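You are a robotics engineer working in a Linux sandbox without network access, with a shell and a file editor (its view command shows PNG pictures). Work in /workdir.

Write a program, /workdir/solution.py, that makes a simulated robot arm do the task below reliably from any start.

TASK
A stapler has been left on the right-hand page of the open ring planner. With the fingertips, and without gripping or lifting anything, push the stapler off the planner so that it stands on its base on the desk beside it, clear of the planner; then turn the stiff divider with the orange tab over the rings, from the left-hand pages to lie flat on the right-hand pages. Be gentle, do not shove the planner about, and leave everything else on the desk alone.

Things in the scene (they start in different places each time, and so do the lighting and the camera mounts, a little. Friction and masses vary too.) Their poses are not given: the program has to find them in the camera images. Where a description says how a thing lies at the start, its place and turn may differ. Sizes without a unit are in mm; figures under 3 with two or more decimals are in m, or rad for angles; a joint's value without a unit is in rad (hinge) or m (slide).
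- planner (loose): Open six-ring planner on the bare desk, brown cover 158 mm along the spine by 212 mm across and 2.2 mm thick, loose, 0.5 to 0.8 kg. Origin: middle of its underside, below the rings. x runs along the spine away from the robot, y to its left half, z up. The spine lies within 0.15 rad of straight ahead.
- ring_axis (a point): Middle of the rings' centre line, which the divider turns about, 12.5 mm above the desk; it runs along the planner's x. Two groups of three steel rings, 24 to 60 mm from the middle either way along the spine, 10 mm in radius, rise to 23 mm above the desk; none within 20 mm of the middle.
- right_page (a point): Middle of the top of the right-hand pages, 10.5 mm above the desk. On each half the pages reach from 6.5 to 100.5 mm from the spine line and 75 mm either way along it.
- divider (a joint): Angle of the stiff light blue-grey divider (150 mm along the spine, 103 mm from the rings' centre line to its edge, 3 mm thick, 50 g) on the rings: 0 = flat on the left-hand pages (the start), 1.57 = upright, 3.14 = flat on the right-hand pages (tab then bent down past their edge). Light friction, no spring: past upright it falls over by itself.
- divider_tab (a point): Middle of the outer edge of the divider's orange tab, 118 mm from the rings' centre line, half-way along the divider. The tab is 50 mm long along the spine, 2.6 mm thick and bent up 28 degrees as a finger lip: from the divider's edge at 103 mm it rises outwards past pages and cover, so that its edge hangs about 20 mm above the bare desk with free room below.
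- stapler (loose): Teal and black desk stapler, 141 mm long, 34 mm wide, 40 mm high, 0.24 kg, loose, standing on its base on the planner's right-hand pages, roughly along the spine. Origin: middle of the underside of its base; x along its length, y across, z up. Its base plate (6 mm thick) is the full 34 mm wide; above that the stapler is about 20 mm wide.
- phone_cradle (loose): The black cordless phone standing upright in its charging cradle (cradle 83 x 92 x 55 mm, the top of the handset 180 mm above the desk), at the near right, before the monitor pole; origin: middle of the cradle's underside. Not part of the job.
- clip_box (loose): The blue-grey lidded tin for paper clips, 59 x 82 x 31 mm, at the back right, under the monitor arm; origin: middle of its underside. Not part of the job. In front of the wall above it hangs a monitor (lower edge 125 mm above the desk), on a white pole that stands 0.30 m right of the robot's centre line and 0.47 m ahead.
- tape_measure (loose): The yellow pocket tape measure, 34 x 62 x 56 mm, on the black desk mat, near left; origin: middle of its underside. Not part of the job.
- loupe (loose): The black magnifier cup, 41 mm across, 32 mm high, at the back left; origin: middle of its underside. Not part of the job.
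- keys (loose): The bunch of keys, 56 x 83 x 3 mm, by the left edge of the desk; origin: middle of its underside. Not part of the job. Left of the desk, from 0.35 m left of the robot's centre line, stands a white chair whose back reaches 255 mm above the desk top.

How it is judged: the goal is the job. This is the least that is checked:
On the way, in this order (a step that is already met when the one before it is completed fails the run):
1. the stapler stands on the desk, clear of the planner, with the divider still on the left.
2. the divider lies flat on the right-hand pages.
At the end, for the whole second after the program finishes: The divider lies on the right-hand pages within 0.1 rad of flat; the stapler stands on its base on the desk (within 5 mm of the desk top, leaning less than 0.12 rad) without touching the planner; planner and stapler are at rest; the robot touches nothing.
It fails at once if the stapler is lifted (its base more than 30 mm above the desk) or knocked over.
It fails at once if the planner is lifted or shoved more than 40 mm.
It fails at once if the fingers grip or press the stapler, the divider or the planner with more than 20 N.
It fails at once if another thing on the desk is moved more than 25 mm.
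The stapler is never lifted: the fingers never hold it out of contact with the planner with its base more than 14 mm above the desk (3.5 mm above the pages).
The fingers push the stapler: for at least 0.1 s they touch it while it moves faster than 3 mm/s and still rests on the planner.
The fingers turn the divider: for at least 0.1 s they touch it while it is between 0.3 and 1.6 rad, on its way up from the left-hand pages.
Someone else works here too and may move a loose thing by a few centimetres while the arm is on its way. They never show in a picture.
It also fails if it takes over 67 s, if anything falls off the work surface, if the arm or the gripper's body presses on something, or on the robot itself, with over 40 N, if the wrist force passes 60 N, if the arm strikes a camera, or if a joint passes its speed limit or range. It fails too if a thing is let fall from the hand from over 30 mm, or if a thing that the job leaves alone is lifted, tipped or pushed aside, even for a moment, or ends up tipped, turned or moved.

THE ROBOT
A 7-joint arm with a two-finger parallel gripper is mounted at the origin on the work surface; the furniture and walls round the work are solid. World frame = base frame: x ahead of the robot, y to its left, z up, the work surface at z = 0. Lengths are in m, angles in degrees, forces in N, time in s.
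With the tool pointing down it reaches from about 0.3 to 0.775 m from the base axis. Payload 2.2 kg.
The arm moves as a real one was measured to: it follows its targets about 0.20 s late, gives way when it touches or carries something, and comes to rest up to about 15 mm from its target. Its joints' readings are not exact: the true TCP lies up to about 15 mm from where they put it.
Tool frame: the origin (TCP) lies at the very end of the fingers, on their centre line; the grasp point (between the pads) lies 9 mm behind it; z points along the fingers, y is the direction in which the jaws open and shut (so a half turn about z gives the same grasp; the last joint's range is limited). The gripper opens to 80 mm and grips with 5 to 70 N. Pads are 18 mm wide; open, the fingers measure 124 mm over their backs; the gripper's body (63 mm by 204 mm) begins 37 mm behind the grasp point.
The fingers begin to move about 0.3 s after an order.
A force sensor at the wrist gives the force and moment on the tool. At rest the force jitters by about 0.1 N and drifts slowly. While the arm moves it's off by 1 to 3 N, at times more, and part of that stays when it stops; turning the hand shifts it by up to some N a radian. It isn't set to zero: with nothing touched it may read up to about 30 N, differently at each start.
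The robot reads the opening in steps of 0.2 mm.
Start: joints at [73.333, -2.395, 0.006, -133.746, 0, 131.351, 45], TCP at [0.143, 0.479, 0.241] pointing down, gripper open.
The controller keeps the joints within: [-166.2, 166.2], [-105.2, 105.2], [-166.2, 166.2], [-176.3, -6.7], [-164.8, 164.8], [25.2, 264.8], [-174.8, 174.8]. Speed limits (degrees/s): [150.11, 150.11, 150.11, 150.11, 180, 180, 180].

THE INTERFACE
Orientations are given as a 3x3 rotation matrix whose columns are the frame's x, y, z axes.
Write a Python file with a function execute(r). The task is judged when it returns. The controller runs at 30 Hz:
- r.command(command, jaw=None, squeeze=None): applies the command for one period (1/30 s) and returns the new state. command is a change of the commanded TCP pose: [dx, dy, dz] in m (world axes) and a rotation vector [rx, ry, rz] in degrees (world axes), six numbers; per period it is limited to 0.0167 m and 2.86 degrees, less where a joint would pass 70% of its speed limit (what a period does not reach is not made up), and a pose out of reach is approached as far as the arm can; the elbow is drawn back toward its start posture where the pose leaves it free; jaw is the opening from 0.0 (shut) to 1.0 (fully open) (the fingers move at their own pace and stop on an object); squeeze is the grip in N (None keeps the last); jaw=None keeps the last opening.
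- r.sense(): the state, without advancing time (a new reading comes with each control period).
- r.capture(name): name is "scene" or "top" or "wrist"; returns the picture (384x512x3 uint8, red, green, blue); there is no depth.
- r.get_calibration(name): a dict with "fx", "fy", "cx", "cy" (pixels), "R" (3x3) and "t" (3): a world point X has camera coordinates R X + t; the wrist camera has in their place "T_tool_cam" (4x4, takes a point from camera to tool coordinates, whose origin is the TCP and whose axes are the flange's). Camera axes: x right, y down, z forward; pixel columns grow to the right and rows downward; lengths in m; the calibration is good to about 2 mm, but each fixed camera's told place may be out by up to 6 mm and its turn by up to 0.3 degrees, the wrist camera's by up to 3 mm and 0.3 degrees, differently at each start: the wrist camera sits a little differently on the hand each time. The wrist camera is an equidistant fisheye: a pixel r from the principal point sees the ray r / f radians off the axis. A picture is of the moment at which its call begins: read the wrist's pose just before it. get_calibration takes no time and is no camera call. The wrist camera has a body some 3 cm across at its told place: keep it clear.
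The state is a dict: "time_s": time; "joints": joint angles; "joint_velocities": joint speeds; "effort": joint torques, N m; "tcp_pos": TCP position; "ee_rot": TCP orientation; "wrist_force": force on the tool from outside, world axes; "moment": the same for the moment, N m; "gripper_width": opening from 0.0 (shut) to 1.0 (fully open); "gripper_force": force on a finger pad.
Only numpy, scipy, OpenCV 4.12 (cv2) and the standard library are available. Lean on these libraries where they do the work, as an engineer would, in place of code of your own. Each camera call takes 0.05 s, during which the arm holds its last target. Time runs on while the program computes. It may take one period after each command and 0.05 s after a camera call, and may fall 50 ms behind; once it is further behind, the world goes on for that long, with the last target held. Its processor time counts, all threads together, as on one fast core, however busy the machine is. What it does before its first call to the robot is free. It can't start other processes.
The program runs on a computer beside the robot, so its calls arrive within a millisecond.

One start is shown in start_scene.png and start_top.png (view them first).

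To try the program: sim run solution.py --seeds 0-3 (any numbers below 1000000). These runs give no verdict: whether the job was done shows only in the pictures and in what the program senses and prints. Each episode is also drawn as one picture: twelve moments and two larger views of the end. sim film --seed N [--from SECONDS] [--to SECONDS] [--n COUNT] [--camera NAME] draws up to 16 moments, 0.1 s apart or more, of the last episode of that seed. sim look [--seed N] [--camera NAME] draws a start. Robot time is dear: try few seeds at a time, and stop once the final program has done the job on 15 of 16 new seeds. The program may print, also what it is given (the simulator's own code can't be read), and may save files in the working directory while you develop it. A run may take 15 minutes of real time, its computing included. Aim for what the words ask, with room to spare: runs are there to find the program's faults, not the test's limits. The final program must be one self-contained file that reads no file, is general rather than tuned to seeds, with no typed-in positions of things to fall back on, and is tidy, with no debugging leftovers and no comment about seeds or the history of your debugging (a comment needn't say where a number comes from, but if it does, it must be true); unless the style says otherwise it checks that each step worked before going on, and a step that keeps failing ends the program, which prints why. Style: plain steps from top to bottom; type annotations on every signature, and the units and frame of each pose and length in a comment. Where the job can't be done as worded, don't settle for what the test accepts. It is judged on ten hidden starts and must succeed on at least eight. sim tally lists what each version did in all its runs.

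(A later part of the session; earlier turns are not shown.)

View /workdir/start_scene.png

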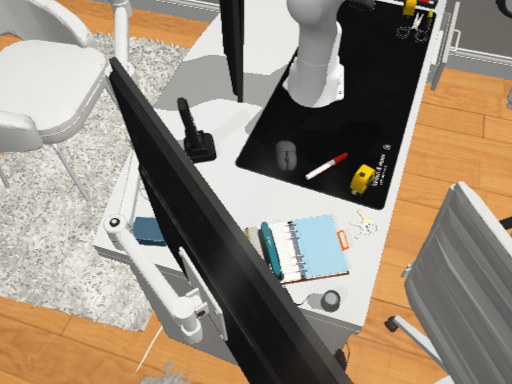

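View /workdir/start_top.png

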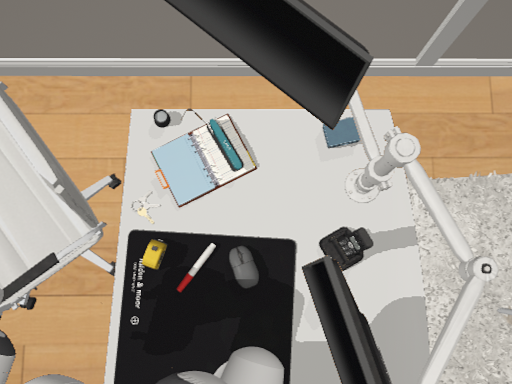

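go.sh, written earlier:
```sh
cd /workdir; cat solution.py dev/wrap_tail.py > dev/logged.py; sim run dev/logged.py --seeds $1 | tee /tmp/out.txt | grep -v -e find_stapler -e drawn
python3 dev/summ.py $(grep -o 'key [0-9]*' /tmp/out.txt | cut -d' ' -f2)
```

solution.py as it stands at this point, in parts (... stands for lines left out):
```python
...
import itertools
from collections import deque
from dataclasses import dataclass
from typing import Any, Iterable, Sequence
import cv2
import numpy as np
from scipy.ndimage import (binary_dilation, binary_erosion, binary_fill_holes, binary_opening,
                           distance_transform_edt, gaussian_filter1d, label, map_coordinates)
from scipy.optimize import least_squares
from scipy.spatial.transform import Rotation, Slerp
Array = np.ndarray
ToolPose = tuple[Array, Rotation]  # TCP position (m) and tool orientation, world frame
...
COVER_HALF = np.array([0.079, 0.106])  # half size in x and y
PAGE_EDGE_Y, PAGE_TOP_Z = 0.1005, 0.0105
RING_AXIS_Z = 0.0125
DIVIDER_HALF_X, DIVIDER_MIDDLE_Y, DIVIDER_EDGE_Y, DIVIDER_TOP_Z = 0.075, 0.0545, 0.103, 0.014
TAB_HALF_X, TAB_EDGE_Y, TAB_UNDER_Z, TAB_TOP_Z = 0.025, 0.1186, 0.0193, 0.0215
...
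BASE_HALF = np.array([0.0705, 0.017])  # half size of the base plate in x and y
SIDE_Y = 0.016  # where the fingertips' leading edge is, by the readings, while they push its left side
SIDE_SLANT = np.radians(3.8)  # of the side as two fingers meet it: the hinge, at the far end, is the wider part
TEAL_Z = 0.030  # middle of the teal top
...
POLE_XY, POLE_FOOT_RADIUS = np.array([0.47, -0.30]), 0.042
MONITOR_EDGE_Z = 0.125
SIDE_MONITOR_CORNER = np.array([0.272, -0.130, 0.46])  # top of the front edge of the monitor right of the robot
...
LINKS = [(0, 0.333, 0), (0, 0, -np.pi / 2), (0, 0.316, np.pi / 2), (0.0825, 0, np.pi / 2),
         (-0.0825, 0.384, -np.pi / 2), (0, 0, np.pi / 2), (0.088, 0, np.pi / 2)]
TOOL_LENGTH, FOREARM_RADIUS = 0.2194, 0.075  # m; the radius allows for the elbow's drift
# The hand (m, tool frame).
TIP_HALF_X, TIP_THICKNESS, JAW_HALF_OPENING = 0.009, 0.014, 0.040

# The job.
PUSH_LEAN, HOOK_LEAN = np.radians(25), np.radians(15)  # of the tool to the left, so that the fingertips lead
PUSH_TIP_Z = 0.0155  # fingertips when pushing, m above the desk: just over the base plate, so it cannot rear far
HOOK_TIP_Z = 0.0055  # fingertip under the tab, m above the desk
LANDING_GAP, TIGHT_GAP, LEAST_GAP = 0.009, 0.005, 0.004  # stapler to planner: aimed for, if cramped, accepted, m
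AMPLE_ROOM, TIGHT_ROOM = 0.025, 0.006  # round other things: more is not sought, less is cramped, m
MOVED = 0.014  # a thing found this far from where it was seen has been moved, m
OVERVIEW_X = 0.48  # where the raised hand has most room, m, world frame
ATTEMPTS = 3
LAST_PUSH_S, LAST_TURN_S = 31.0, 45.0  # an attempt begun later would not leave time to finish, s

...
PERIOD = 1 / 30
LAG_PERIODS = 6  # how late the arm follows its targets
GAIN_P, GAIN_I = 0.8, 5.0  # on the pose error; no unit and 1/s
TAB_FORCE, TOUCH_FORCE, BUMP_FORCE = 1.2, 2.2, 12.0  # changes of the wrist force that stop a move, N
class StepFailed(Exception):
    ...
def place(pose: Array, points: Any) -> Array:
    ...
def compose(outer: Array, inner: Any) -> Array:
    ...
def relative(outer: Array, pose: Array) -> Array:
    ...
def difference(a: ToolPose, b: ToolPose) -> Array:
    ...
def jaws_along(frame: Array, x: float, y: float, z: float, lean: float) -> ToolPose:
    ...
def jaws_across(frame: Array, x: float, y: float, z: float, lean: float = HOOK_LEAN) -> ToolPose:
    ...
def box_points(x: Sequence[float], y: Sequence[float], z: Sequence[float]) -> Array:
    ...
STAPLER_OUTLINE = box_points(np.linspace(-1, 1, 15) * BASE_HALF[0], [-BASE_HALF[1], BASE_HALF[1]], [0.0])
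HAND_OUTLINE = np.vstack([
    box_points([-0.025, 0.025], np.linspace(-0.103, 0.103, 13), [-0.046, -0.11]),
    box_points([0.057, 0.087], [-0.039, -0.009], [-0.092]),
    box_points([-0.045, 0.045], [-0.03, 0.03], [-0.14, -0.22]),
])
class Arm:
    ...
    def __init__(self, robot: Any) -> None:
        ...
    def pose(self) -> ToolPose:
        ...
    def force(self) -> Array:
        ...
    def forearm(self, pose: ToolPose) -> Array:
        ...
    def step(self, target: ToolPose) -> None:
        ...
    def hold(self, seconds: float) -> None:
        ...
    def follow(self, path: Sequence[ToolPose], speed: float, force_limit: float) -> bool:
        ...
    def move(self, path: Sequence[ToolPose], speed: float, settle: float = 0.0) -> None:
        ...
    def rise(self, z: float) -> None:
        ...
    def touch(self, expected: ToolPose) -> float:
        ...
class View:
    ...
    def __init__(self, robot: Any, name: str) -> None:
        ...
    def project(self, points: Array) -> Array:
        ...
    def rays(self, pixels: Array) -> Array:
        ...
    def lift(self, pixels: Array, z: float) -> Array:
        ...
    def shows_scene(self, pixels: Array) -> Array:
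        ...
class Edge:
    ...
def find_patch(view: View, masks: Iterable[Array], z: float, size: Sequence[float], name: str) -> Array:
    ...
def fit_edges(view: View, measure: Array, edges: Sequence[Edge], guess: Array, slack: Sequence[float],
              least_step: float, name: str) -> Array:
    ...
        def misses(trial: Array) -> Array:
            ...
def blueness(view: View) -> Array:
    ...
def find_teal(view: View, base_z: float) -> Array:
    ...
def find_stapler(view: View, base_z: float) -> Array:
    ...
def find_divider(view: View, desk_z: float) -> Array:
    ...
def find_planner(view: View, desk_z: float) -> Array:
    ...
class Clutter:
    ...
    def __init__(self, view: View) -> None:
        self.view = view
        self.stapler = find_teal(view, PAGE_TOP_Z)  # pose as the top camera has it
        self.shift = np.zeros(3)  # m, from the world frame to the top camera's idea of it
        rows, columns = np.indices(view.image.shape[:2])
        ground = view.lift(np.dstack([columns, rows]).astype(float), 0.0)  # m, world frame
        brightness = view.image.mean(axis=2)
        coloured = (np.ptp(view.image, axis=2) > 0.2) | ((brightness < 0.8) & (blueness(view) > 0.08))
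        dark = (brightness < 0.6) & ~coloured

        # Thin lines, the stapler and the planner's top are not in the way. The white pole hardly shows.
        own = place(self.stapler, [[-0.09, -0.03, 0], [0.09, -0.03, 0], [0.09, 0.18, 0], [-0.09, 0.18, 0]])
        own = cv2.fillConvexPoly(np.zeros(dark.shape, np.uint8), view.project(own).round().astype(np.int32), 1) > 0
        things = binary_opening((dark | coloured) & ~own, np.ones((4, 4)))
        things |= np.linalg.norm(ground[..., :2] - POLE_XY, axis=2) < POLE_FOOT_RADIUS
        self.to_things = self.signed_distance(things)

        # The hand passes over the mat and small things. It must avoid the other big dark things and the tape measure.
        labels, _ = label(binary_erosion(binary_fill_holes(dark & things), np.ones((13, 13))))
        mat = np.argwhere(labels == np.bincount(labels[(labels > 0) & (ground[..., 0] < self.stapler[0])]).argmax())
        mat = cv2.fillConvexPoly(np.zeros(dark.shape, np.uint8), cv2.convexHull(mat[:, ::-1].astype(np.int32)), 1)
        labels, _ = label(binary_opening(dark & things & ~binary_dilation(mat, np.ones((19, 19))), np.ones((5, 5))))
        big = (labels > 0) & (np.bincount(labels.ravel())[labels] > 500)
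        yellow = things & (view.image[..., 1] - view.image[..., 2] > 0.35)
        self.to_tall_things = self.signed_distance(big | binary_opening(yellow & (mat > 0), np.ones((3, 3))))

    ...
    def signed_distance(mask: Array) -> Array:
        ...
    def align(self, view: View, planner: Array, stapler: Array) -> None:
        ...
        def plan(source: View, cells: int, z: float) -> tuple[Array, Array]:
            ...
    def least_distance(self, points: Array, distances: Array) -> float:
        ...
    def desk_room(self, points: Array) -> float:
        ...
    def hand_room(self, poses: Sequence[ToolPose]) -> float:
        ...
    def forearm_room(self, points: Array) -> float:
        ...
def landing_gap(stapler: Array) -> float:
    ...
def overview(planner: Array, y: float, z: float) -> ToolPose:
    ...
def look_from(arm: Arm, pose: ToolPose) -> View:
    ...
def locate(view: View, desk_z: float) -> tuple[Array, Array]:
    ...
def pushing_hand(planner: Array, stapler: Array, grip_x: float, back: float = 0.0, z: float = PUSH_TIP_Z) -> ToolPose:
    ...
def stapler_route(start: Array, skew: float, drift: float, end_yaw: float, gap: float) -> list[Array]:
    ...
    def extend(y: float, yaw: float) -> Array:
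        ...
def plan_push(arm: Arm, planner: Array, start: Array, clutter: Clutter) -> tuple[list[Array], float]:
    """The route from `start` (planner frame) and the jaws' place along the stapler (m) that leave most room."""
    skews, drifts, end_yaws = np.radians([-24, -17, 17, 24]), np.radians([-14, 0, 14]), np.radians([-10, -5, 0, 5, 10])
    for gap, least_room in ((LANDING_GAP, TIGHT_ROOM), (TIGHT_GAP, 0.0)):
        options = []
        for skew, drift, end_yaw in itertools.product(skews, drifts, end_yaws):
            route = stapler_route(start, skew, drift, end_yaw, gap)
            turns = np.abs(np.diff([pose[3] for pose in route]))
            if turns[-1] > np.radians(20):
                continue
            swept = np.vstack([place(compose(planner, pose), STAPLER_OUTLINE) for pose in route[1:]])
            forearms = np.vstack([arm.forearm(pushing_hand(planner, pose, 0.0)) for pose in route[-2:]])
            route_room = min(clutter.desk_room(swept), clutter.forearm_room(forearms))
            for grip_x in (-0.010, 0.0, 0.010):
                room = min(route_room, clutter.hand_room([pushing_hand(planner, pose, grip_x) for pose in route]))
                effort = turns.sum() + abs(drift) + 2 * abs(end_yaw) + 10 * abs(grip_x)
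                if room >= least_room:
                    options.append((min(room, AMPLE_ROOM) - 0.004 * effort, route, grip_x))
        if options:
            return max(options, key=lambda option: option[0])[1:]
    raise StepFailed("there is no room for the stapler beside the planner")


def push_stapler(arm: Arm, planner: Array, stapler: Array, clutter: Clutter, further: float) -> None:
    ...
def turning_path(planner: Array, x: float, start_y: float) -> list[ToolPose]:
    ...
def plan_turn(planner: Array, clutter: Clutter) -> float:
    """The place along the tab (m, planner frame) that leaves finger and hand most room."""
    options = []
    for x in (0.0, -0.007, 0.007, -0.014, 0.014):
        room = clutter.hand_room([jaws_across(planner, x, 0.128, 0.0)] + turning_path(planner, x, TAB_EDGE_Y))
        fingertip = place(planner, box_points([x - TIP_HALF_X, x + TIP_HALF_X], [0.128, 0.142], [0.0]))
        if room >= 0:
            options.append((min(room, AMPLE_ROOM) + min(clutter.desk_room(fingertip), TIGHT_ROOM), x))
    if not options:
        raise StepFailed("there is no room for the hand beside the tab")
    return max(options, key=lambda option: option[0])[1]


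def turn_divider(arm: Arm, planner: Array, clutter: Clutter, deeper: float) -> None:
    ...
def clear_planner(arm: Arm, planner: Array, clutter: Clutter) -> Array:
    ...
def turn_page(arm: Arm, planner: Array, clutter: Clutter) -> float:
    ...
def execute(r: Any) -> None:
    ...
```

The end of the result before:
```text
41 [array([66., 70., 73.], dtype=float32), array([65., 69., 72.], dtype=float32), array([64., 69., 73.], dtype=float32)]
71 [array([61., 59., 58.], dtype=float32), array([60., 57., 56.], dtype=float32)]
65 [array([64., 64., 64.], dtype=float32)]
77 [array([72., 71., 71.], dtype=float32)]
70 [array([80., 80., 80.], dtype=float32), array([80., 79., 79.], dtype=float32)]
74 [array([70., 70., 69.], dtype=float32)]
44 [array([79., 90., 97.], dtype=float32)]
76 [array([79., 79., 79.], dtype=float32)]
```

```bash
cd /workdir; sed -i 's/(blueness(view) > 0.08))/(blueness(view) > 0.06))/' solution.py; python3 dev/t5.py; bash dev/go.sh 64,70,74,80
```

View /tmp/m.png

```text
44 [458.  -67.7   0.  -14. ] push room 13 turn room 65
57 [449.6  63.8   0.   -0.7] there is no room for the stapler beside the planner
59 [436.5 -26.1  -0.   -0.1] push room 14 turn room 61
64 [433.3 -53.8   0.   -6.1] push room 10 turn room 57
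72 [474.2 -46.3   0.    0.5] push room 10 turn room 70
73 [447.6 -49.9  -0.  -23. ] push room 12 turn room 38
80 [467.2 -78.    0.   -0.7] push room 0 turn room 59
87 [504.6 -37.    0.   10.2] push room 10 turn room 33
seed 64: ran (44.54 s, 0.36 s of it while the program computed)
  peaks (forces smoothed over 0.04 s; joint_speed as a share of its limit): {'wrist_N': 4.91, 'joint_speed': 0.51}
  printed:
      4.2 find_planner [471.5 -48.3   0.   -6. ]
      4.2 locate planner [471.5 -48.3   0.   -6. ] stapler rel [  3.1 -72.3  10.5   1.4] gap -65.1
      4.2 plan_push (array([ 12.7, -94.5,   0. ,  17. ]), array([  38.3, -145.6,    0. ,    0. ])) grip 0.0 shift [-4. 22.  0.] top-vs-wrist [-5.  20.6] desk 33 hand 26 arm [41, 70]
      9.2 touch 4.3
     19.2 push_stapler 
     21.6 find_planner [470.3 -50.3  -0.9  -6.1]
     21.6 locate planner [470.3 -50.3  -0.9  -6.1] stapler rel [  34.1 -143.5   -0.     0.3] gap 6.9
     24.4 find_planner [472.7 -39.4   1.3  -5.4]
     24.4 plan_turn 0.0
     28.0 touch 2.4
     33.3 turning_path reached 117.3
     39.4 turn_divider 
    Done: the divider lies on the right, the stapler stands 5 mm clear.
    key 6355
seed 70: ran (44.48 s, 0.37 s of it while the program computed)
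  peaks (forces smoothed over 0.04 s; joint_speed as a share of its limit): {'wrist_N': 8.18, 'joint_speed': 0.57}
  printed:
      3.6 find_planner [503.3  97.9   4.   24.6]
      3.6 locate planner [503.3  97.9   4.   24.6] stapler rel [  1.4 -68.8  10.5  -9.3] gap -72.4
      3.6 plan_push (array([ -4.6, -94.5,   0. , -17. ]), array([ -16. , -145.6,    0. ,    0. ])) grip 0.0 shift [-14.  20.   0.] top-vs-wrist [-14.3  19.6] desk 57 hand 103 arm [180, 132]
      9.0 touch 0.9
     18.9 push_stapler 
     21.3 find_planner [503.2  94.8   3.3  24.6]
     21.3 locate planner [503.2  94.8   3.3  24.6] stapler rel [ -13.1 -146.3    0.     1. ] gap 9.0
     24.1 find_planner [501.8 108.9   4.3  25.4]
     24.1 plan_turn 0.007
     28.2 touch -0.3
     33.6 turning_path reached 116.3
     39.7 turn_divider 
    Done: the divider lies on the right, the stapler stands 7 mm clear.
    key 66373
seed 74: ran (43.73 s, 0.31 s of it while the program computed)
  peaks (forces smoothed over 0.04 s; joint_speed as a share of its limit): {'wrist_N': 5.32, 'joint_speed': 0.47}
  printed:
      3.7 find_planner [481.4  87.2   1.6  -0.6]
      3.7 locate planner [481.4  87.2   1.6  -0.6] stapler rel [ -0.6 -67.3  10.5   3.4] gap -71.0
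      3.7 plan_push (array([  4.3, -94.5,   0. ,  17. ]), array([  15.7, -145.6,    0. ,    0. ])) grip 0.0 shift [-18.   4.   0.] top-vs-wrist [-18.9   2.6] desk 48 hand 76 arm [104, 115]
      8.9 touch 3.0
     18.8 push_stapler 
     21.2 find_planner [481.   84.7   0.3  -0.8]
     21.2 locate planner [481.   84.7   0.3  -0.8] stapler rel [  17.1 -143.9    0.    -0.3] gap 7.0
     24.0 find_planner [480.4  91.    1.9   0. ]
     24.0 plan_turn 0.0
     27.7 touch 2.1
     32.9 turning_path reached 118.5
     39.0 turn_divider 
    Done: the divider lies on the right, the stapler stands 6 mm clear.
    key 21394
seed 80: ran (59.39 s, 0.81 s of it while the program computed)
  peaks (forces smoothed over 0.04 s; joint_speed as a share of its limit): {'wrist_N': 5.51, 'joint_speed': 0.56}
  printed:
      4.4 find_planner [ 504.3 -112.6    4.6   -0.2]
      4.4 locate planner [ 504.3 -112.6    4.6   -0.2] stapler rel [  0.1 -70.9  10.5   4.2] gap -67.9
      4.4 plan_push (array([ -8.7, -94.5,   0. , -17. ]), array([ -32.7, -141.6,    0. ,    0. ])) grip -0.01 shift [-6. 22.  0.] top-vs-wrist [-7.5 21.5] desk 8 hand 12 arm [55, 15]
     10.1 touch -0.5
     19.8 push_stapler 
     22.2 find_planner [ 503.  -114.7    3.2   -0.3]
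     22.2 locate planner [ 503.  -114.7    3.2   -0.3] stapler rel [ -30.9 -140.9    0.     1.3] gap 3.0
     22.2 plan_push (array([ -30.9, -141.6,    0. ,    0. ]), array([ -30.9, -141.6,    0. ,    0. ])) grip 0.0 shift [-6. 22.  0.] top-vs-wrist [25.4 93.5] desk 7 hand 21 arm [19, 20]
     27.9 touch 0.8
     33.2 push_stapler 
     35.7 find_planner [ 502.9 -115.5    3.2   -0.4]
     35.7 locate planner [ 502.9 -115.5    3.2   -0.4] stapler rel [ -30.1 -143.1    0.     0.5] gap 6.0
     38.5 find_planner [ 508.4 -102.3    4.2    0.5]
     38.5 plan_turn 0.0
     42.6 touch -0.1
     48.0 turning_path reached 116.5
     54.0 turn_divider 
    Done: the divider lies on the right, the stapler stands 4 mm clear.
    key 65468
4 run
6355 forearm 45 @13s T 40.7  push_stapler horiz 2.2 z -1.0..2.1; turn_divider horiz 2.6 z -0.4..1.4; planner moved mm [ 0 -1] (0.90) q4 -153 q5 -58 q6 169
66373 forearm 133 @18s T 41.0  push_stapler horiz 4.1 z -1.2..6.8; turn_divider horiz 2.8 z -0.7..1.0; planner moved mm [ 0 -1] (0.74) q4 -148 q5 -52 q6 170
21394 forearm 113 @14s T 40.3  push_stapler horiz 2.4 z -1.1..2.2; turn_divider horiz 2.7 z -0.7..1.0; planner moved mm [ 0 -1] (0.74) q4 -148 q5 -51 q6 163
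65468 forearm 5 @25s T 55.4  push_stapler horiz 4.1 z -0.8..4.3; push_stapler horiz 4.7 z -0.4..2.0; turn_divider horiz 2.9 z -0.4..0.9; planner moved mm [ 0 -1] (0.84) q4 -155 q5 -54 q6 172
```

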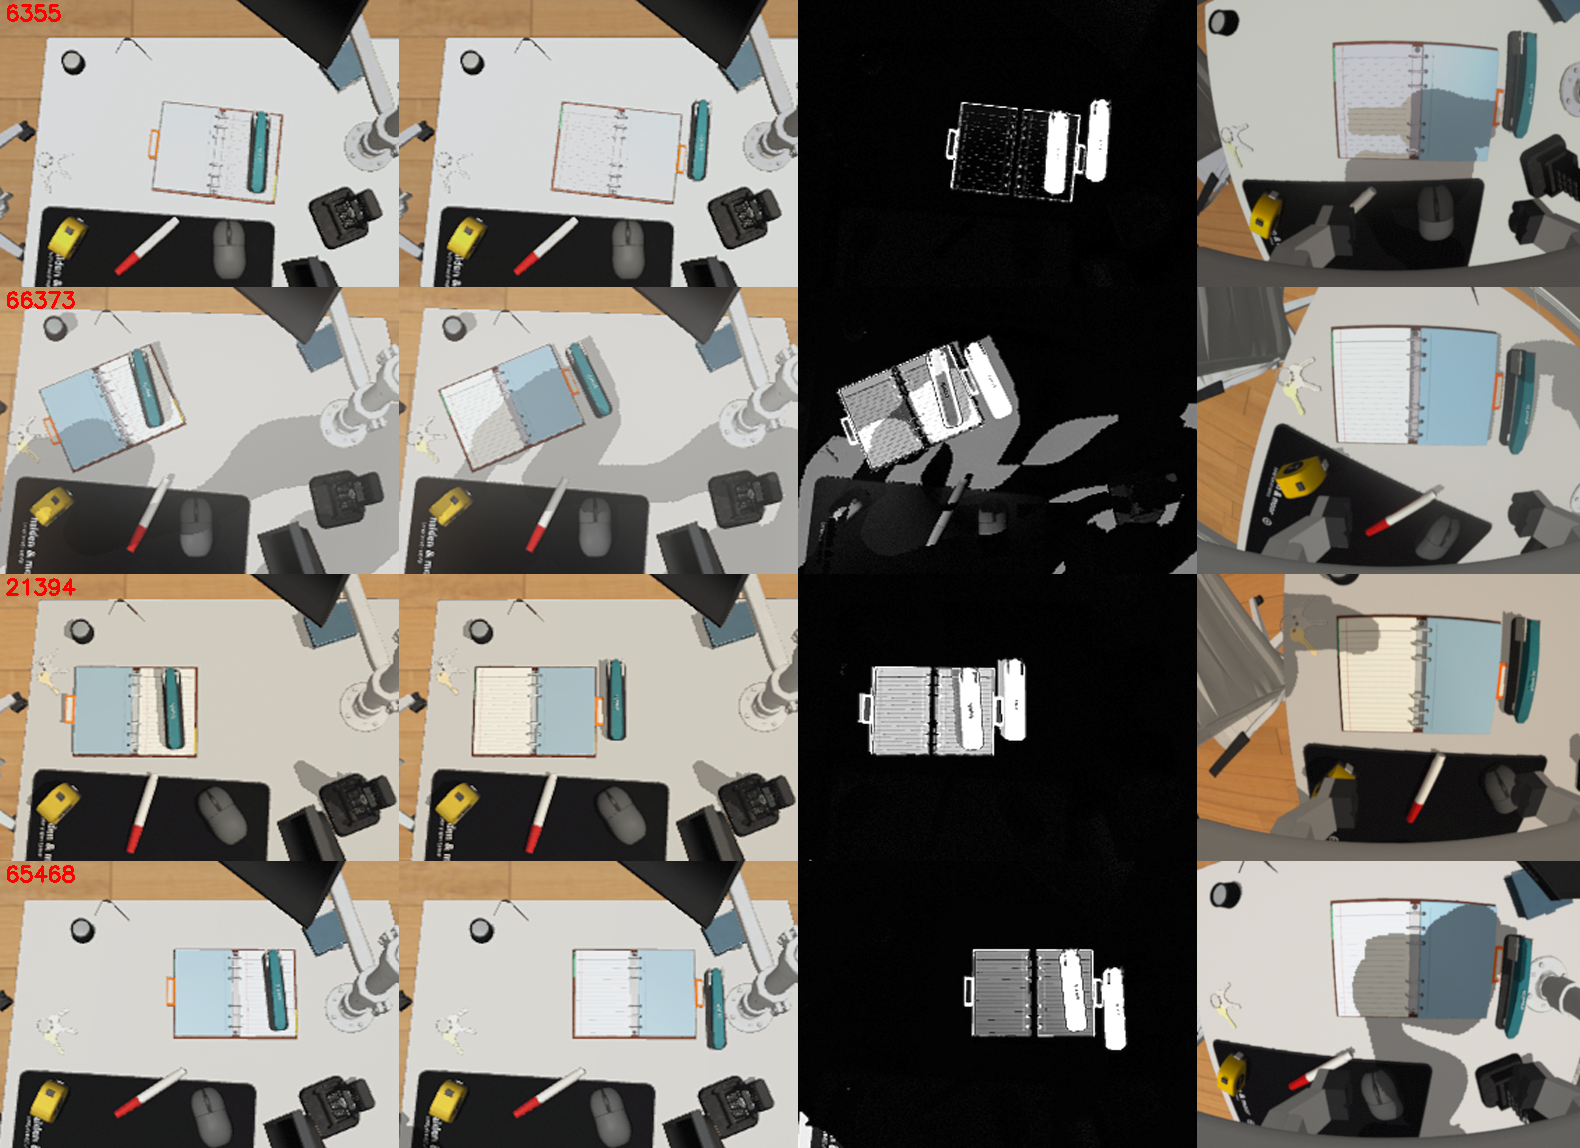

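```bash
cd /workdir; python3 - <<'E'
s=open('solution.py').read()
def rep(a,b):
    global s
    assert s.count(a)==1,(a,s.count(a))
    s=s.replace(a,b)
def between(a,b,new):
    global s
    i=s.index(a);j=s.index(b,i) if b else len(s);s=s[:i]+new+s[j:]
between("LANDING_GAP, TIGHT_GAP","MOVED =",'''# Gaps to aim for between stapler and planner, each with the room it must leave round the other things (m).
GAPS_AND_ROOMS = [(0.014, 0.016), (0.010, 0.007), (0.007, 0.0)]
LEAST_GAP = 0.004  # accepted, as the wrist camera measures it, m
AMPLE_ROOM = 0.025  # more room than this round the other things is not sought, m
''')
rep("((LANDING_GAP, TIGHT_ROOM), (TIGHT_GAP, 0.0))","GAPS_AND_ROOMS")
rep("min(clutter.desk_room(fingertip), TIGHT_ROOM)","min(clutter.desk_room(fingertip), AMPLE_ROOM / 2)")
open('solution.py','w').write(s)
E
python3 dev/t5.py; awk 'length>120{print FNR": "length}' solution.py; sed -n '1,/^def landing_gap/p' solution.py
```

```text
44 [458.  -67.7   0.  -14. ] push room 12 turn room 65
57 [449.6  63.8   0.   -0.7] there is no room for the stapler beside the planner
59 [436.5 -26.1  -0.   -0.1] push room 14 turn room 61
64 [433.3 -53.8   0.   -6.1] push room 8 turn room 57
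72 [474.2 -46.3   0.    0.5] push room 9 turn room 70
73 [447.6 -49.9  -0.  -23. ] push room 12 turn room 38
80 [467.2 -78.    0.   -0.7] push room -1 turn room 59
87 [504.6 -37.    0.   10.2] push room 9 turn room 33
"""Push the stapler off the ring planner, then turn the divider over the rings.

Lengths are in m, angles in rad, forces in N and times in s, unless a name or comment says otherwise.
Frames:
  world    the robot's base frame as the joint readings give it: x ahead, y left, z up.
  planner  origin under the middle of the rings, x along the spine, y to the left half, z up.
  stapler  origin under the middle of its base, x along its length away from the robot, z up.
  tool     origin at the end of the fingers (TCP), z along them, y the way the jaws open.
A "pose" is (x, y, z, yaw) of a level frame in its parent frame.

The jaws stay wide open throughout. The stapler is pushed with both fingertips, jaws along the spine. The
tab is hooked with the left fingertip, jaws across the spine, which keeps the wrist away from the chair.
"""
import itertools
from collections import deque
from dataclasses import dataclass
from typing import Any, Iterable, Sequence

import cv2
import numpy as np
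from scipy.ndimage import (binary_dilation, binary_erosion, binary_fill_holes, binary_opening,
                           distance_transform_edt, gaussian_filter1d, label, map_coordinates)
from scipy.optimize import least_squares
from scipy.spatial.transform import Rotation, Slerp

Array = np.ndarray
ToolPose = tuple[Array, Rotation]  # TCP position (m) and tool orientation, world frame

# The planner (m, planner frame).
COVER_HALF = np.array([0.079, 0.106])  # half size in x and y
PAGE_EDGE_Y, PAGE_TOP_Z = 0.1005, 0.0105
RING_AXIS_Z = 0.0125
DIVIDER_HALF_X, DIVIDER_MIDDLE_Y, DIVIDER_EDGE_Y, DIVIDER_TOP_Z = 0.075, 0.0545, 0.103, 0.014
TAB_HALF_X, TAB_EDGE_Y, TAB_UNDER_Z, TAB_TOP_Z = 0.025, 0.1186, 0.0193, 0.0215

# The stapler (m, stapler frame).
BASE_HALF = np.array([0.0705, 0.017])  # half size of the base plate in x and y
SIDE_Y = 0.016  # where the fingertips' leading edge is, by the readings, while they push its left side
SIDE_SLANT = np.radians(3.8)  # of the side as two fingers meet it: the hinge, at the far end, is the wider part
TEAL_Z = 0.030  # middle of the teal top

# Fixed furniture (m, world frame).
POLE_XY, POLE_FOOT_RADIUS = np.array([0.47, -0.30]), 0.042
MONITOR_EDGE_Z = 0.125
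SIDE_MONITOR_CORNER = np.array([0.272, -0.130, 0.46])  # top of the front edge of the monitor right of the robot

# The arm: modified Denavit-Hartenberg a (m), d (m) and alpha (rad) of each joint.
LINKS = [(0, 0.333, 0), (0, 0, -np.pi / 2), (0, 0.316, np.pi / 2), (0.0825, 0, np.pi / 2),
         (-0.0825, 0.384, -np.pi / 2), (0, 0, np.pi / 2), (0.088, 0, np.pi / 2)]
TOOL_LENGTH, FOREARM_RADIUS = 0.2194, 0.075  # m; the radius allows for the elbow's drift

# The hand (m, tool frame).
TIP_HALF_X, TIP_THICKNESS, JAW_HALF_OPENING = 0.009, 0.014, 0.040

# The job.
PUSH_LEAN, HOOK_LEAN = np.radians(25), np.radians(15)  # of the tool to the left, so that the fingertips lead
PUSH_TIP_Z = 0.0155  # fingertips when pushing, m above the desk: just over the base plate, so it cannot rear far
HOOK_TIP_Z = 0.0055  # fingertip under the tab, m above the desk
# Gaps to aim for between stapler and planner, each with the room it must leave round the other things (m).
GAPS_AND_ROOMS = [(0.014, 0.016), (0.010, 0.007), (0.007, 0.0)]
LEAST_GAP = 0.004  # accepted, as the wrist camera measures it, m
AMPLE_ROOM = 0.025  # more room than this round the other things is not sought, m
MOVED = 0.014  # a thing found this far from where it was seen has been moved, m
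OVERVIEW_X = 0.48  # where the raised hand has most room, m, world frame
ATTEMPTS = 3
LAST_PUSH_S, LAST_TURN_S = 31.0, 45.0  # an attempt begun later would not leave time to finish, s

# The controller.
PERIOD = 1 / 30
LAG_PERIODS = 6  # how late the arm follows its targets
GAIN_P, GAIN_I = 0.8, 5.0  # on the pose error; no unit and 1/s
TAB_FORCE, TOUCH_FORCE, BUMP_FORCE = 1.2, 2.2, 12.0  # changes of the wrist force that stop a move, N


class StepFailed(Exception):
    """A step did not work; the message says why."""


# ---------------------------------------------------------------- geometry

def place(pose: Array, points: Any) -> Array:
    """Points (m) of the frame at `pose`, in the parent frame."""
    return Rotation.from_euler("z", pose[3]).apply(np.array(points, float)) + pose[:3]


def compose(outer: Array, inner: Any) -> Array:
    """Pose `inner`, given in the frame at pose `outer`, in the parent frame of `outer`."""
    return np.append(place(outer, inner[:3]), outer[3] + inner[3])


def relative(outer: Array, pose: Array) -> Array:
    """`pose` in the frame at pose `outer`; both are given in the same frame."""
    return np.append(Rotation.from_euler("z", -outer[3]).apply(pose[:3] - outer[:3]), pose[3] - outer[3])


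def difference(a: ToolPose, b: ToolPose) -> Array:
    """The shift (m) and rotation vector (rad) from `b` to `a`, world axes."""
    return np.append(a[0] - b[0], (a[1] * b[1].inv()).as_rotvec())


def jaws_along(frame: Array, x: float, y: float, z: float, lean: float) -> ToolPose:
    """Tool pose with the jaws along the x of `frame` (a world pose), leaning towards its +y.

    In that frame (m): x is the middle of the jaws, y the fingertips' leading (right) edge, z their lowest point.
    """
    tcp = place(frame, [x, y + TIP_HALF_X * np.cos(lean), z + TIP_HALF_X * np.sin(lean)])
    return tcp, Rotation.from_euler("xyz", [np.pi, lean, frame[3] + np.pi / 2])


def jaws_across(frame: Array, x: float, y: float, z: float, lean: float = HOOK_LEAN) -> ToolPose:
    """Tool pose with the jaws along the y of `frame` (a world pose), leaning towards its +y.

    In that frame (m): x and y are the inner edge of the left fingertip, z is that fingertip's lowest point.
    """
    tcp = place(frame, [x, y - JAW_HALF_OPENING * np.cos(lean), z + (JAW_HALF_OPENING + TIP_THICKNESS) * np.sin(lean)])
    return tcp, Rotation.from_euler("xz", [np.pi - lean, frame[3]])


def box_points(x: Sequence[float], y: Sequence[float], z: Sequence[float]) -> Array:
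    """All combinations of the given coordinates (m), as points."""
    return np.array(list(itertools.product(x, y, z)))


# Outlines for checking room (m): the stapler in its frame; hand, wrist camera and wrist in the tool frame.
STAPLER_OUTLINE = box_points(np.linspace(-1, 1, 15) * BASE_HALF[0], [-BASE_HALF[1], BASE_HALF[1]], [0.0])
HAND_OUTLINE = np.vstack([
    box_points([-0.025, 0.025], np.linspace(-0.103, 0.103, 13), [-0.046, -0.11]),
    box_points([0.057, 0.087], [-0.039, -0.009], [-0.092]),
    box_points([-0.045, 0.045], [-0.03, 0.03], [-0.14, -0.22]),
])


# ---------------------------------------------------------------- the arm

class Arm:
    """Follows tool paths with feedback on the measured pose, which takes out the joints' friction."""

    def __init__(self, robot: Any) -> None:
        self.robot = robot
        self.state = robot.sense()
        self.targets = deque([self.pose()], maxlen=LAG_PERIODS)
        self.forces = deque([self.state["wrist_force"]], maxlen=4)  # N, world axes
        self.error = np.zeros(6)  # m and rad, world axes

    def pose(self) -> ToolPose:
        return np.array(self.state["tcp_pos"]), Rotation.from_matrix(self.state["ee_rot"])

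    def force(self) -> Array:
        return np.mean(self.forces, axis=0)

    def forearm(self, pose: ToolPose) -> Array:
        """World points (m) along the forearm and wrist, were the arm to go from where it is to `pose`."""
        joints = np.radians(self.state["joints"])
        for share in (0.2, 0.3, 0.4, 0.6, 1.0, 1.0):
            frames, frame = [], np.eye(4)
            for (a, d, alpha), angle in zip(LINKS, joints):
                c, s, ca, sa = np.cos(angle), np.sin(angle), np.cos(alpha), np.sin(alpha)
                frame = frame @ [[c, -s, 0, a], [s * ca, c * ca, -sa, -d * sa],
                                 [s * sa, c * sa, ca, d * ca], [0, 0, 0, 1]]
                frames.append(frame)
            axes, origins = np.array(frames)[:, :3, 2], np.array(frames)[:, :3, 3]
            tcp = origins[6] + TOOL_LENGTH * axes[6]
            tool = Rotation.from_matrix(frame[:3, :3]) * Rotation.from_rotvec([0, 0, -np.pi / 4])
            jacobian = np.hstack([np.cross(axes, tcp - origins), axes]).T
            joints = joints + share * np.linalg.pinv(jacobian) @ difference(pose, (tcp, tool))
        # Near the wrist the forearm bows out to one side. Along the sixth joint's axis, then back from the wrist:
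        offsets = np.array([[0.01, 0], [-0.075, 0], [-0.075, 0.06], [-0.06, 0.12], [0, 0.2], [0, 0.24], [0, 0.28]])
        return origins[4] + offsets @ [axes[5], -axes[4]]

    def step(self, target: ToolPose) -> None:
        """Spend one period on the way to `target`."""
        error = difference(self.targets[0], self.pose())
        change = difference(target, self.targets[-1]) + GAIN_P * (error - self.error) + GAIN_I * PERIOD * error
        self.error = error
        self.targets.append(target)
        self.state = self.robot.command(np.append(change[:3], np.degrees(change[3:])), jaw=1.0)
        self.forces.append(self.state["wrist_force"])

    def hold(self, seconds: float) -> None:
        for _ in range(round(seconds / PERIOD)):
            self.step(self.targets[-1])

    def follow(self, path: Sequence[ToolPose], speed: float, force_limit: float) -> bool:
        """Go through `path` at a mean `speed` (m/s). False if the force changed by `force_limit` and stopped it."""
        positions = np.array([self.targets[-1][0]] + [pose[0] for pose in path])
        rotations = Rotation.concatenate([self.targets[-1][1]] + [pose[1] for pose in path])
        turns = (rotations[1:] * rotations[:-1].inv()).magnitude()
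        legs = np.maximum(np.linalg.norm(np.diff(positions, axis=0), axis=1) / speed, turns / 0.7)  # s
        knots = np.append(0, np.cumsum(legs + 1e-6))
        turn = Slerp(knots, rotations)
        count = int(max(knots[-1], 0.4) / PERIOD)
        rest = self.force()
        for u in np.arange(1, count + 1) / count:
            along = knots[-1] * min(u * u * (3 - 2 * u), 1.0)
            self.step((np.array([np.interp(along, knots, axis) for axis in positions.T]), turn(along)))
            if np.linalg.norm(self.force() - rest) > force_limit:
                self.targets.extend([self.pose()] * LAG_PERIODS)
                return False
        return True

    def move(self, path: Sequence[ToolPose], speed: float, settle: float = 0.0) -> None:
        """Go through `path` at a mean `speed` (m/s), then wait `settle` s."""
        if not self.follow(path, speed, BUMP_FORCE):
            raise StepFailed("the hand met an unexpected resistance")
        self.hold(settle)

    def rise(self, z: float) -> None:
        """Draw the fingers back along their own axis until the TCP is at height `z` (m, world)."""
        position, rotation = self.targets[-1]
        axis = rotation.apply([0, 0, 1])
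        if position[2] < z:
            self.follow([(position + axis * (z - position[2]) / axis[2], rotation)], 0.08, np.inf)

    def touch(self, expected: ToolPose) -> float:
        """Feel for a surface that should stop the tool at `expected`. How much higher (m) it was met."""
        position, rotation = expected
        reach = np.array([0, 0, 0.011])
        self.move([(position + reach, rotation)], 0.06, settle=0.4)
        self.follow([(position - reach, rotation)], 0.006, TOUCH_FORCE)
        higher = self.pose()[0][2] - position[2]
        if abs(higher) > 0.008:
            raise StepFailed("the fingers did not meet the planner's top where it was seen")
        return higher


# ---------------------------------------------------------------- seeing

class View:
    """One white-balanced picture (the desk is about 1, 1, 1) and where it was taken from."""

    def __init__(self, robot: Any, name: str) -> None:
        state, calibration = robot.sense(), robot.get_calibration(name)
        image = robot.capture(name).astype(np.float32)
        self.focal = np.array([calibration["fx"], calibration["fy"]])  # pixels
        self.centre = np.array([calibration["cx"], calibration["cy"]])  # pixels
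        self.on_wrist = name == "wrist"
        if self.on_wrist:
            self.mount = np.array(calibration["T_tool_cam"])
            self.axes = state["ee_rot"] @ self.mount[:3, :3]  # columns: the camera's axes, world frame
            self.origin = state["ee_rot"] @ self.mount[:3, 3] + state["tcp_pos"]  # m, world frame
        else:
            self.axes = np.array(calibration["R"]).T
            self.origin = -self.axes @ calibration["t"]
        colours = image[60:280:3, 100:412:3].reshape(-1, 3)
        pale = colours[colours[:, 2] < 1.12 * colours[:, 0]]  # not the divider
        pale = pale[pale.min(axis=1) >= np.percentile(pale.min(axis=1), 60)]
        self.image = image / np.median(pale, axis=0)

    def project(self, points: Array) -> Array:
        """Pixels (column, row) of world points (m)."""
        local = (points - self.origin) @ self.axes
        side = np.linalg.norm(local[..., :2], axis=-1, keepdims=True) + 1e-12
        spread = np.arctan2(side, local[..., 2:]) if self.on_wrist else side / local[..., 2:]
        return self.centre + self.focal * local[..., :2] / side * spread

    def rays(self, pixels: Array) -> Array:
        """Unit rays of pixels (column, row), camera frame."""
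        flat = (pixels - self.centre) / self.focal
        spread = np.linalg.norm(flat, axis=-1, keepdims=True) + 1e-12
        angle = spread if self.on_wrist else np.arctan(spread)
        return np.concatenate([flat / spread * np.sin(angle), np.cos(angle)], axis=-1)

    def lift(self, pixels: Array, z: float) -> Array:
        """World points (m) at height `z` (m) that the pixels show."""
        rays = self.rays(pixels) @ self.axes.T
        return self.origin + rays * (z - self.origin[2]) / np.minimum(rays[..., 2:], -1e-3)

    def shows_scene(self, pixels: Array) -> Array:
        """Which pixels of a wrist picture lie inside it and clear of the hand and the open fingers."""
        rays = self.rays(pixels) @ self.mount[:3, :3].T
        x, y, _ = (self.mount[:3, 3] - rays * self.mount[2, 3] / rays[:, 2:]).T  # m, tool frame at z = 0
        inside = np.all((pixels > 4) & (pixels < np.array(self.image.shape[1::-1]) - 5), axis=1)
        return inside & ((x > 0.018) | ((np.abs(y) < 0.032) & (x > -0.03)))


@dataclass
class Edge:
    """A straight edge (m, in its thing's frame) across which a colour measure falls along `outward`."""
    start: Sequence[float]
    end: Sequence[float]
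    outward: Sequence[float]


def find_patch(view: View, masks: Iterable[Array], z: float, size: Sequence[float], name: str) -> Array:
    """World pose, x along its length, of the patch that best measures `size` (m) at height `z` (m).

    The masks are tried in turn, up to the first that holds a good match.
    """
    best, least_misfit = None, 0.035
    for mask in masks:
        mask = cv2.morphologyEx(mask.astype(np.uint8), cv2.MORPH_OPEN, np.ones((3, 3)))
        mask = cv2.morphologyEx(mask, cv2.MORPH_CLOSE, np.ones((5, 5)))
        for contour in cv2.findContours(mask, cv2.RETR_EXTERNAL, cv2.CHAIN_APPROX_NONE)[0]:
            if len(contour) < 50:
                continue
            outline = view.lift(contour[:, 0].astype(float), z)[:, :2].astype(np.float32)
            centre, sides, degrees = cv2.minAreaRect(outline)
            yaw = np.radians(degrees if sides[0] > sides[1] else degrees + 90)
            thickness = cv2.contourArea(outline) / max(sides)
            misfit = np.linalg.norm([max(sides) - size[0], min(sides) - size[1], (min(sides) - thickness) / 2])
            if misfit < least_misfit:
                best, least_misfit = np.array([*centre, z, (yaw + np.pi / 2) % np.pi - np.pi / 2]), misfit
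        if least_misfit < 0.009:
            break
    if best is None:
        raise StepFailed(f"the {name} is not to be seen")
    return best


def fit_edges(view: View, measure: Array, edges: Sequence[Edge], guess: Array, slack: Sequence[float],
              least_step: float, name: str) -> Array:
    """World pose near `guess` that lays `edges` on steps of at least `least_step` in the picture `measure`.

    `slack` says how far each of x, y, z (m) and yaw (rad) of the guess may be out, in the thing's own frame.
    """
    counts = [int(np.linalg.norm(np.subtract(edge.end, edge.start)) / 0.003) for edge in edges]
    points = np.vstack([np.linspace(edge.start, edge.end, n) for edge, n in zip(edges, counts)])
    along = np.repeat([np.subtract(edge.end, edge.start) for edge in edges], counts, axis=0)
    outward = np.repeat([edge.outward for edge in edges], counts, axis=0)
    change = np.zeros(4)
    for reach in (0.010, 0.005, 0.003):  # m searched either side of each edge
        pose = compose(guess, change)
        pixels = view.project(place(pose, points))
        normal = (view.project(place(pose, points + 0.01 * along)) - pixels) @ [[0, 1], [-1, 0]]
        normal /= np.linalg.norm(normal, axis=1, keepdims=True)
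        normal *= np.sum((view.project(place(pose, points + reach * outward)) - pixels) * normal, axis=1)[:, None]
        offsets = np.linspace(-1, 1, 61)
        samples = pixels[:, None] + offsets[None, :, None] * normal[:, None]
        profiles = map_coordinates(measure, [samples[..., 1], samples[..., 0]], order=1, mode="nearest")
        length = np.linalg.norm(normal, axis=1)  # pixels
        falls = -gaussian_filter1d(profiles, 24 / np.median(length), axis=1, order=1, mode="nearest")
        found = samples[np.arange(len(points)), falls.argmax(axis=1)]
        good = (3 * falls.max(axis=1) * 30 / length > least_step) & view.shows_scene(found)
        normal /= length[:, None]

        def misses(trial: Array) -> Array:
            seen = view.project(place(compose(guess, trial), points[good])) - found[good]
            return np.append(np.sum(seen * normal[good], axis=1), trial / slack)  # pixels, then the priors

        if good.sum() < 20:
            raise StepFailed(f"too little of the {name} is to be seen")
        fit = least_squares(misses, change, loss="soft_l1", f_scale=0.5, x_scale=slack)
        change = fit.x
    if np.sum(np.abs(fit.fun[:-4]) < 1.5) < 0.4 * len(points):
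        raise StepFailed(f"the picture does not match the {name}")
    return compose(guess, change)


def blueness(view: View) -> Array:
    return view.image[..., 2] - view.image[..., 0]


def find_teal(view: View, base_z: float) -> Array:
    """Rough world pose of the stapler from its teal top, if its base is at height `base_z` (m, world)."""
    red, green, blue = np.moveaxis(view.image, 2, 0)
    teal = (green - red) - 1.5 * np.abs(blue - green)
    masks = (teal > level for level in (0.05, 0.03, 0.08))
    return find_patch(view, masks, base_z + TEAL_Z, (0.138, 0.026), "stapler") - [0, 0, TEAL_Z, 0]


def find_stapler(view: View, base_z: float) -> Array:
    """World pose of the stapler in a wrist picture from its left, if its base is at height `base_z` (m, world)."""
    edge = Edge((-0.058, BASE_HALF[1], 0), (0.058, BASE_HALF[1], 0), (0, 1, 0))
    darkness = -np.log(view.image.mean(axis=2) + 0.15)
    return fit_edges(view, darkness, [edge], find_teal(view, base_z), (1e-5, 0.01, 1e-5, 0.1), 0.2, "stapler")


def find_divider(view: View, desk_z: float) -> Array:
    """Rough world pose of the middle of the divider, lying flat on a desk at height `desk_z` (m, world)."""
    red, green, blue = np.moveaxis(cv2.blur(view.image, (3, 3)), 2, 0)
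    cyan = (green + blue - 2 * red) / (green + blue + 2 * red + 0.2)
    masks = (cyan > level for level in np.arange(0.10, 0.01, -0.01))
    return find_patch(view, masks, desk_z + DIVIDER_TOP_Z, (0.150, 0.097), "divider")


def find_planner(view: View, desk_z: float) -> Array:
    """World pose of the planner from the divider on its left half; `desk_z` is the desk's rough height (m, world)."""
    guess = compose(find_divider(view, desk_z), [0, -DIVIDER_MIDDLE_Y, -DIVIDER_TOP_Z, 0])
    x, y, z = DIVIDER_HALF_X, DIVIDER_EDGE_Y, DIVIDER_TOP_Z
    tab_z = (TAB_UNDER_Z + TAB_TOP_Z) / 2
    edges = [Edge((-0.02, TAB_EDGE_Y, tab_z), (0.02, TAB_EDGE_Y, tab_z), (0, -1, 0))]
    for side in (-1, 1):
        edges.append(Edge((side * x, 0.018, z), (side * x, y - 0.004, z), (side, 0, 0)))
        edges.append(Edge((side * 0.031, y, z), (side * (x - 0.004), y, z), (0, 1, 0)))
    return fit_edges(view, blueness(view), edges, guess, (0.02, 0.02, 0.02, 0.2), 0.04, "planner")


class Clutter:
    """Where the other things stand, from a top picture without the arm in it."""

    def __init__(self, view: View) -> None:
        self.view = view
        self.stapler = find_teal(view, PAGE_TOP_Z)  # pose as the top camera has it
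        self.shift = np.zeros(3)  # m, from the world frame to the top camera's idea of it
        rows, columns = np.indices(view.image.shape[:2])
        ground = view.lift(np.dstack([columns, rows]).astype(float), 0.0)  # m, world frame
        brightness = view.image.mean(axis=2)
        coloured = (np.ptp(view.image, axis=2) > 0.2) | ((brightness < 0.8) & (blueness(view) > 0.06))
        dark = (brightness < 0.6) & ~coloured

        # Thin lines, the stapler and the planner's top are not in the way. The white pole hardly shows.
        own = place(self.stapler, [[-0.09, -0.03, 0], [0.09, -0.03, 0], [0.09, 0.18, 0], [-0.09, 0.18, 0]])
        own = cv2.fillConvexPoly(np.zeros(dark.shape, np.uint8), view.project(own).round().astype(np.int32), 1) > 0
        things = binary_opening((dark | coloured) & ~own, np.ones((4, 4)))
        things |= np.linalg.norm(ground[..., :2] - POLE_XY, axis=2) < POLE_FOOT_RADIUS
        self.to_things = self.signed_distance(things)

        # The hand passes over the mat and small things. It must avoid the other big dark things and the tape measure.
        labels, _ = label(binary_erosion(binary_fill_holes(dark & things), np.ones((13, 13))))
        mat = np.argwhere(labels == np.bincount(labels[(labels > 0) & (ground[..., 0] < self.stapler[0])]).argmax())
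        mat = cv2.fillConvexPoly(np.zeros(dark.shape, np.uint8), cv2.convexHull(mat[:, ::-1].astype(np.int32)), 1)
        labels, _ = label(binary_opening(dark & things & ~binary_dilation(mat, np.ones((19, 19))), np.ones((5, 5))))
        big = (labels > 0) & (np.bincount(labels.ravel())[labels] > 500)
        yellow = things & (view.image[..., 1] - view.image[..., 2] > 0.35)
        self.to_tall_things = self.signed_distance(big | binary_opening(yellow & (mat > 0), np.ones((3, 3))))

    @staticmethod
    def signed_distance(mask: Array) -> Array:
        return distance_transform_edt(~mask) - distance_transform_edt(mask)  # pixels

    def align(self, view: View, planner: Array, stapler: Array) -> None:
        """Tie the map to the world frame with a wrist picture that shows planner and stapler at these world poses.

        The two pictures' plans of the desk are matched. The stapler settles it unless it has been moved meanwhile.
        """
        cell, half, reach = 0.002, 75, 18  # m, then cells

        def plan(source: View, cells: int, z: float) -> tuple[Array, Array]:
            xy = planner[:2] - [0.13, 0] + cell * (np.indices((2 * cells + 1,) * 2).transpose(1, 2, 0) - cells)
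            pixels = source.project(np.dstack([xy, np.full(xy.shape[:2], z)])).astype(np.float32)
            return cv2.remap(source.image.mean(axis=2), pixels, None, cv2.INTER_LINEAR), pixels

        from_top, _ = plan(self.view, half + reach, 0.0)
        from_wrist, pixels = plan(view, half, planner[2])
        seen = view.shows_scene(pixels.reshape(-1, 2)).reshape(from_wrist.shape).astype(np.float32)
        match = cv2.matchTemplate(from_top.clip(0.4, 0.6), from_wrist.clip(0.15, 0.3), cv2.TM_CCOEFF_NORMED, mask=seen)
        shifts = cell * (np.indices(match.shape).reshape(2, -1).T - reach)
        by_stapler = np.linalg.norm(shifts - (self.stapler[:2] - stapler[:2]), axis=1) < cell
        self.shift[:2] = shifts[np.argmax(np.nan_to_num(match.ravel()) + 0.05 * by_stapler)]

    def least_distance(self, points: Array, distances: Array) -> float:
        """Least distance (m) of world points (m) on a map of `distances` (pixels of the top picture)."""
        points = np.minimum(points + self.shift, [np.inf, np.inf, MONITOR_EDGE_Z])  # things rise straight from there
        pixels = map_coordinates(distances, self.view.project(points).T[::-1], order=1, mode="nearest")
        return float(np.min(pixels * (self.view.origin[2] - points[:, 2])) / self.view.focal[0])

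    def desk_room(self, points: Array) -> float:
        """Least distance (m) of world points (m) on the desk from the other things."""
        return self.least_distance(points, self.to_things)

    def hand_room(self, poses: Sequence[ToolPose]) -> float:
        """Least distance (m) of the hand at these poses from the tall things."""
        points = np.vstack([rotation.apply(HAND_OUTLINE) + position for position, rotation in poses])
        return self.least_distance(points, self.to_tall_things)

    def forearm_room(self, points: Array) -> float:
        """Least distance (m) of the forearm, through these world points, from the side monitor's front edge."""
        apart = points + self.shift - SIDE_MONITOR_CORNER
        apart[:, 2] = np.maximum(apart[:, 2], 0)
        return float(np.linalg.norm(apart, axis=1).min()) - FOREARM_RADIUS


# ---------------------------------------------------------------- the stapler

def landing_gap(stapler: Array) -> float:
```

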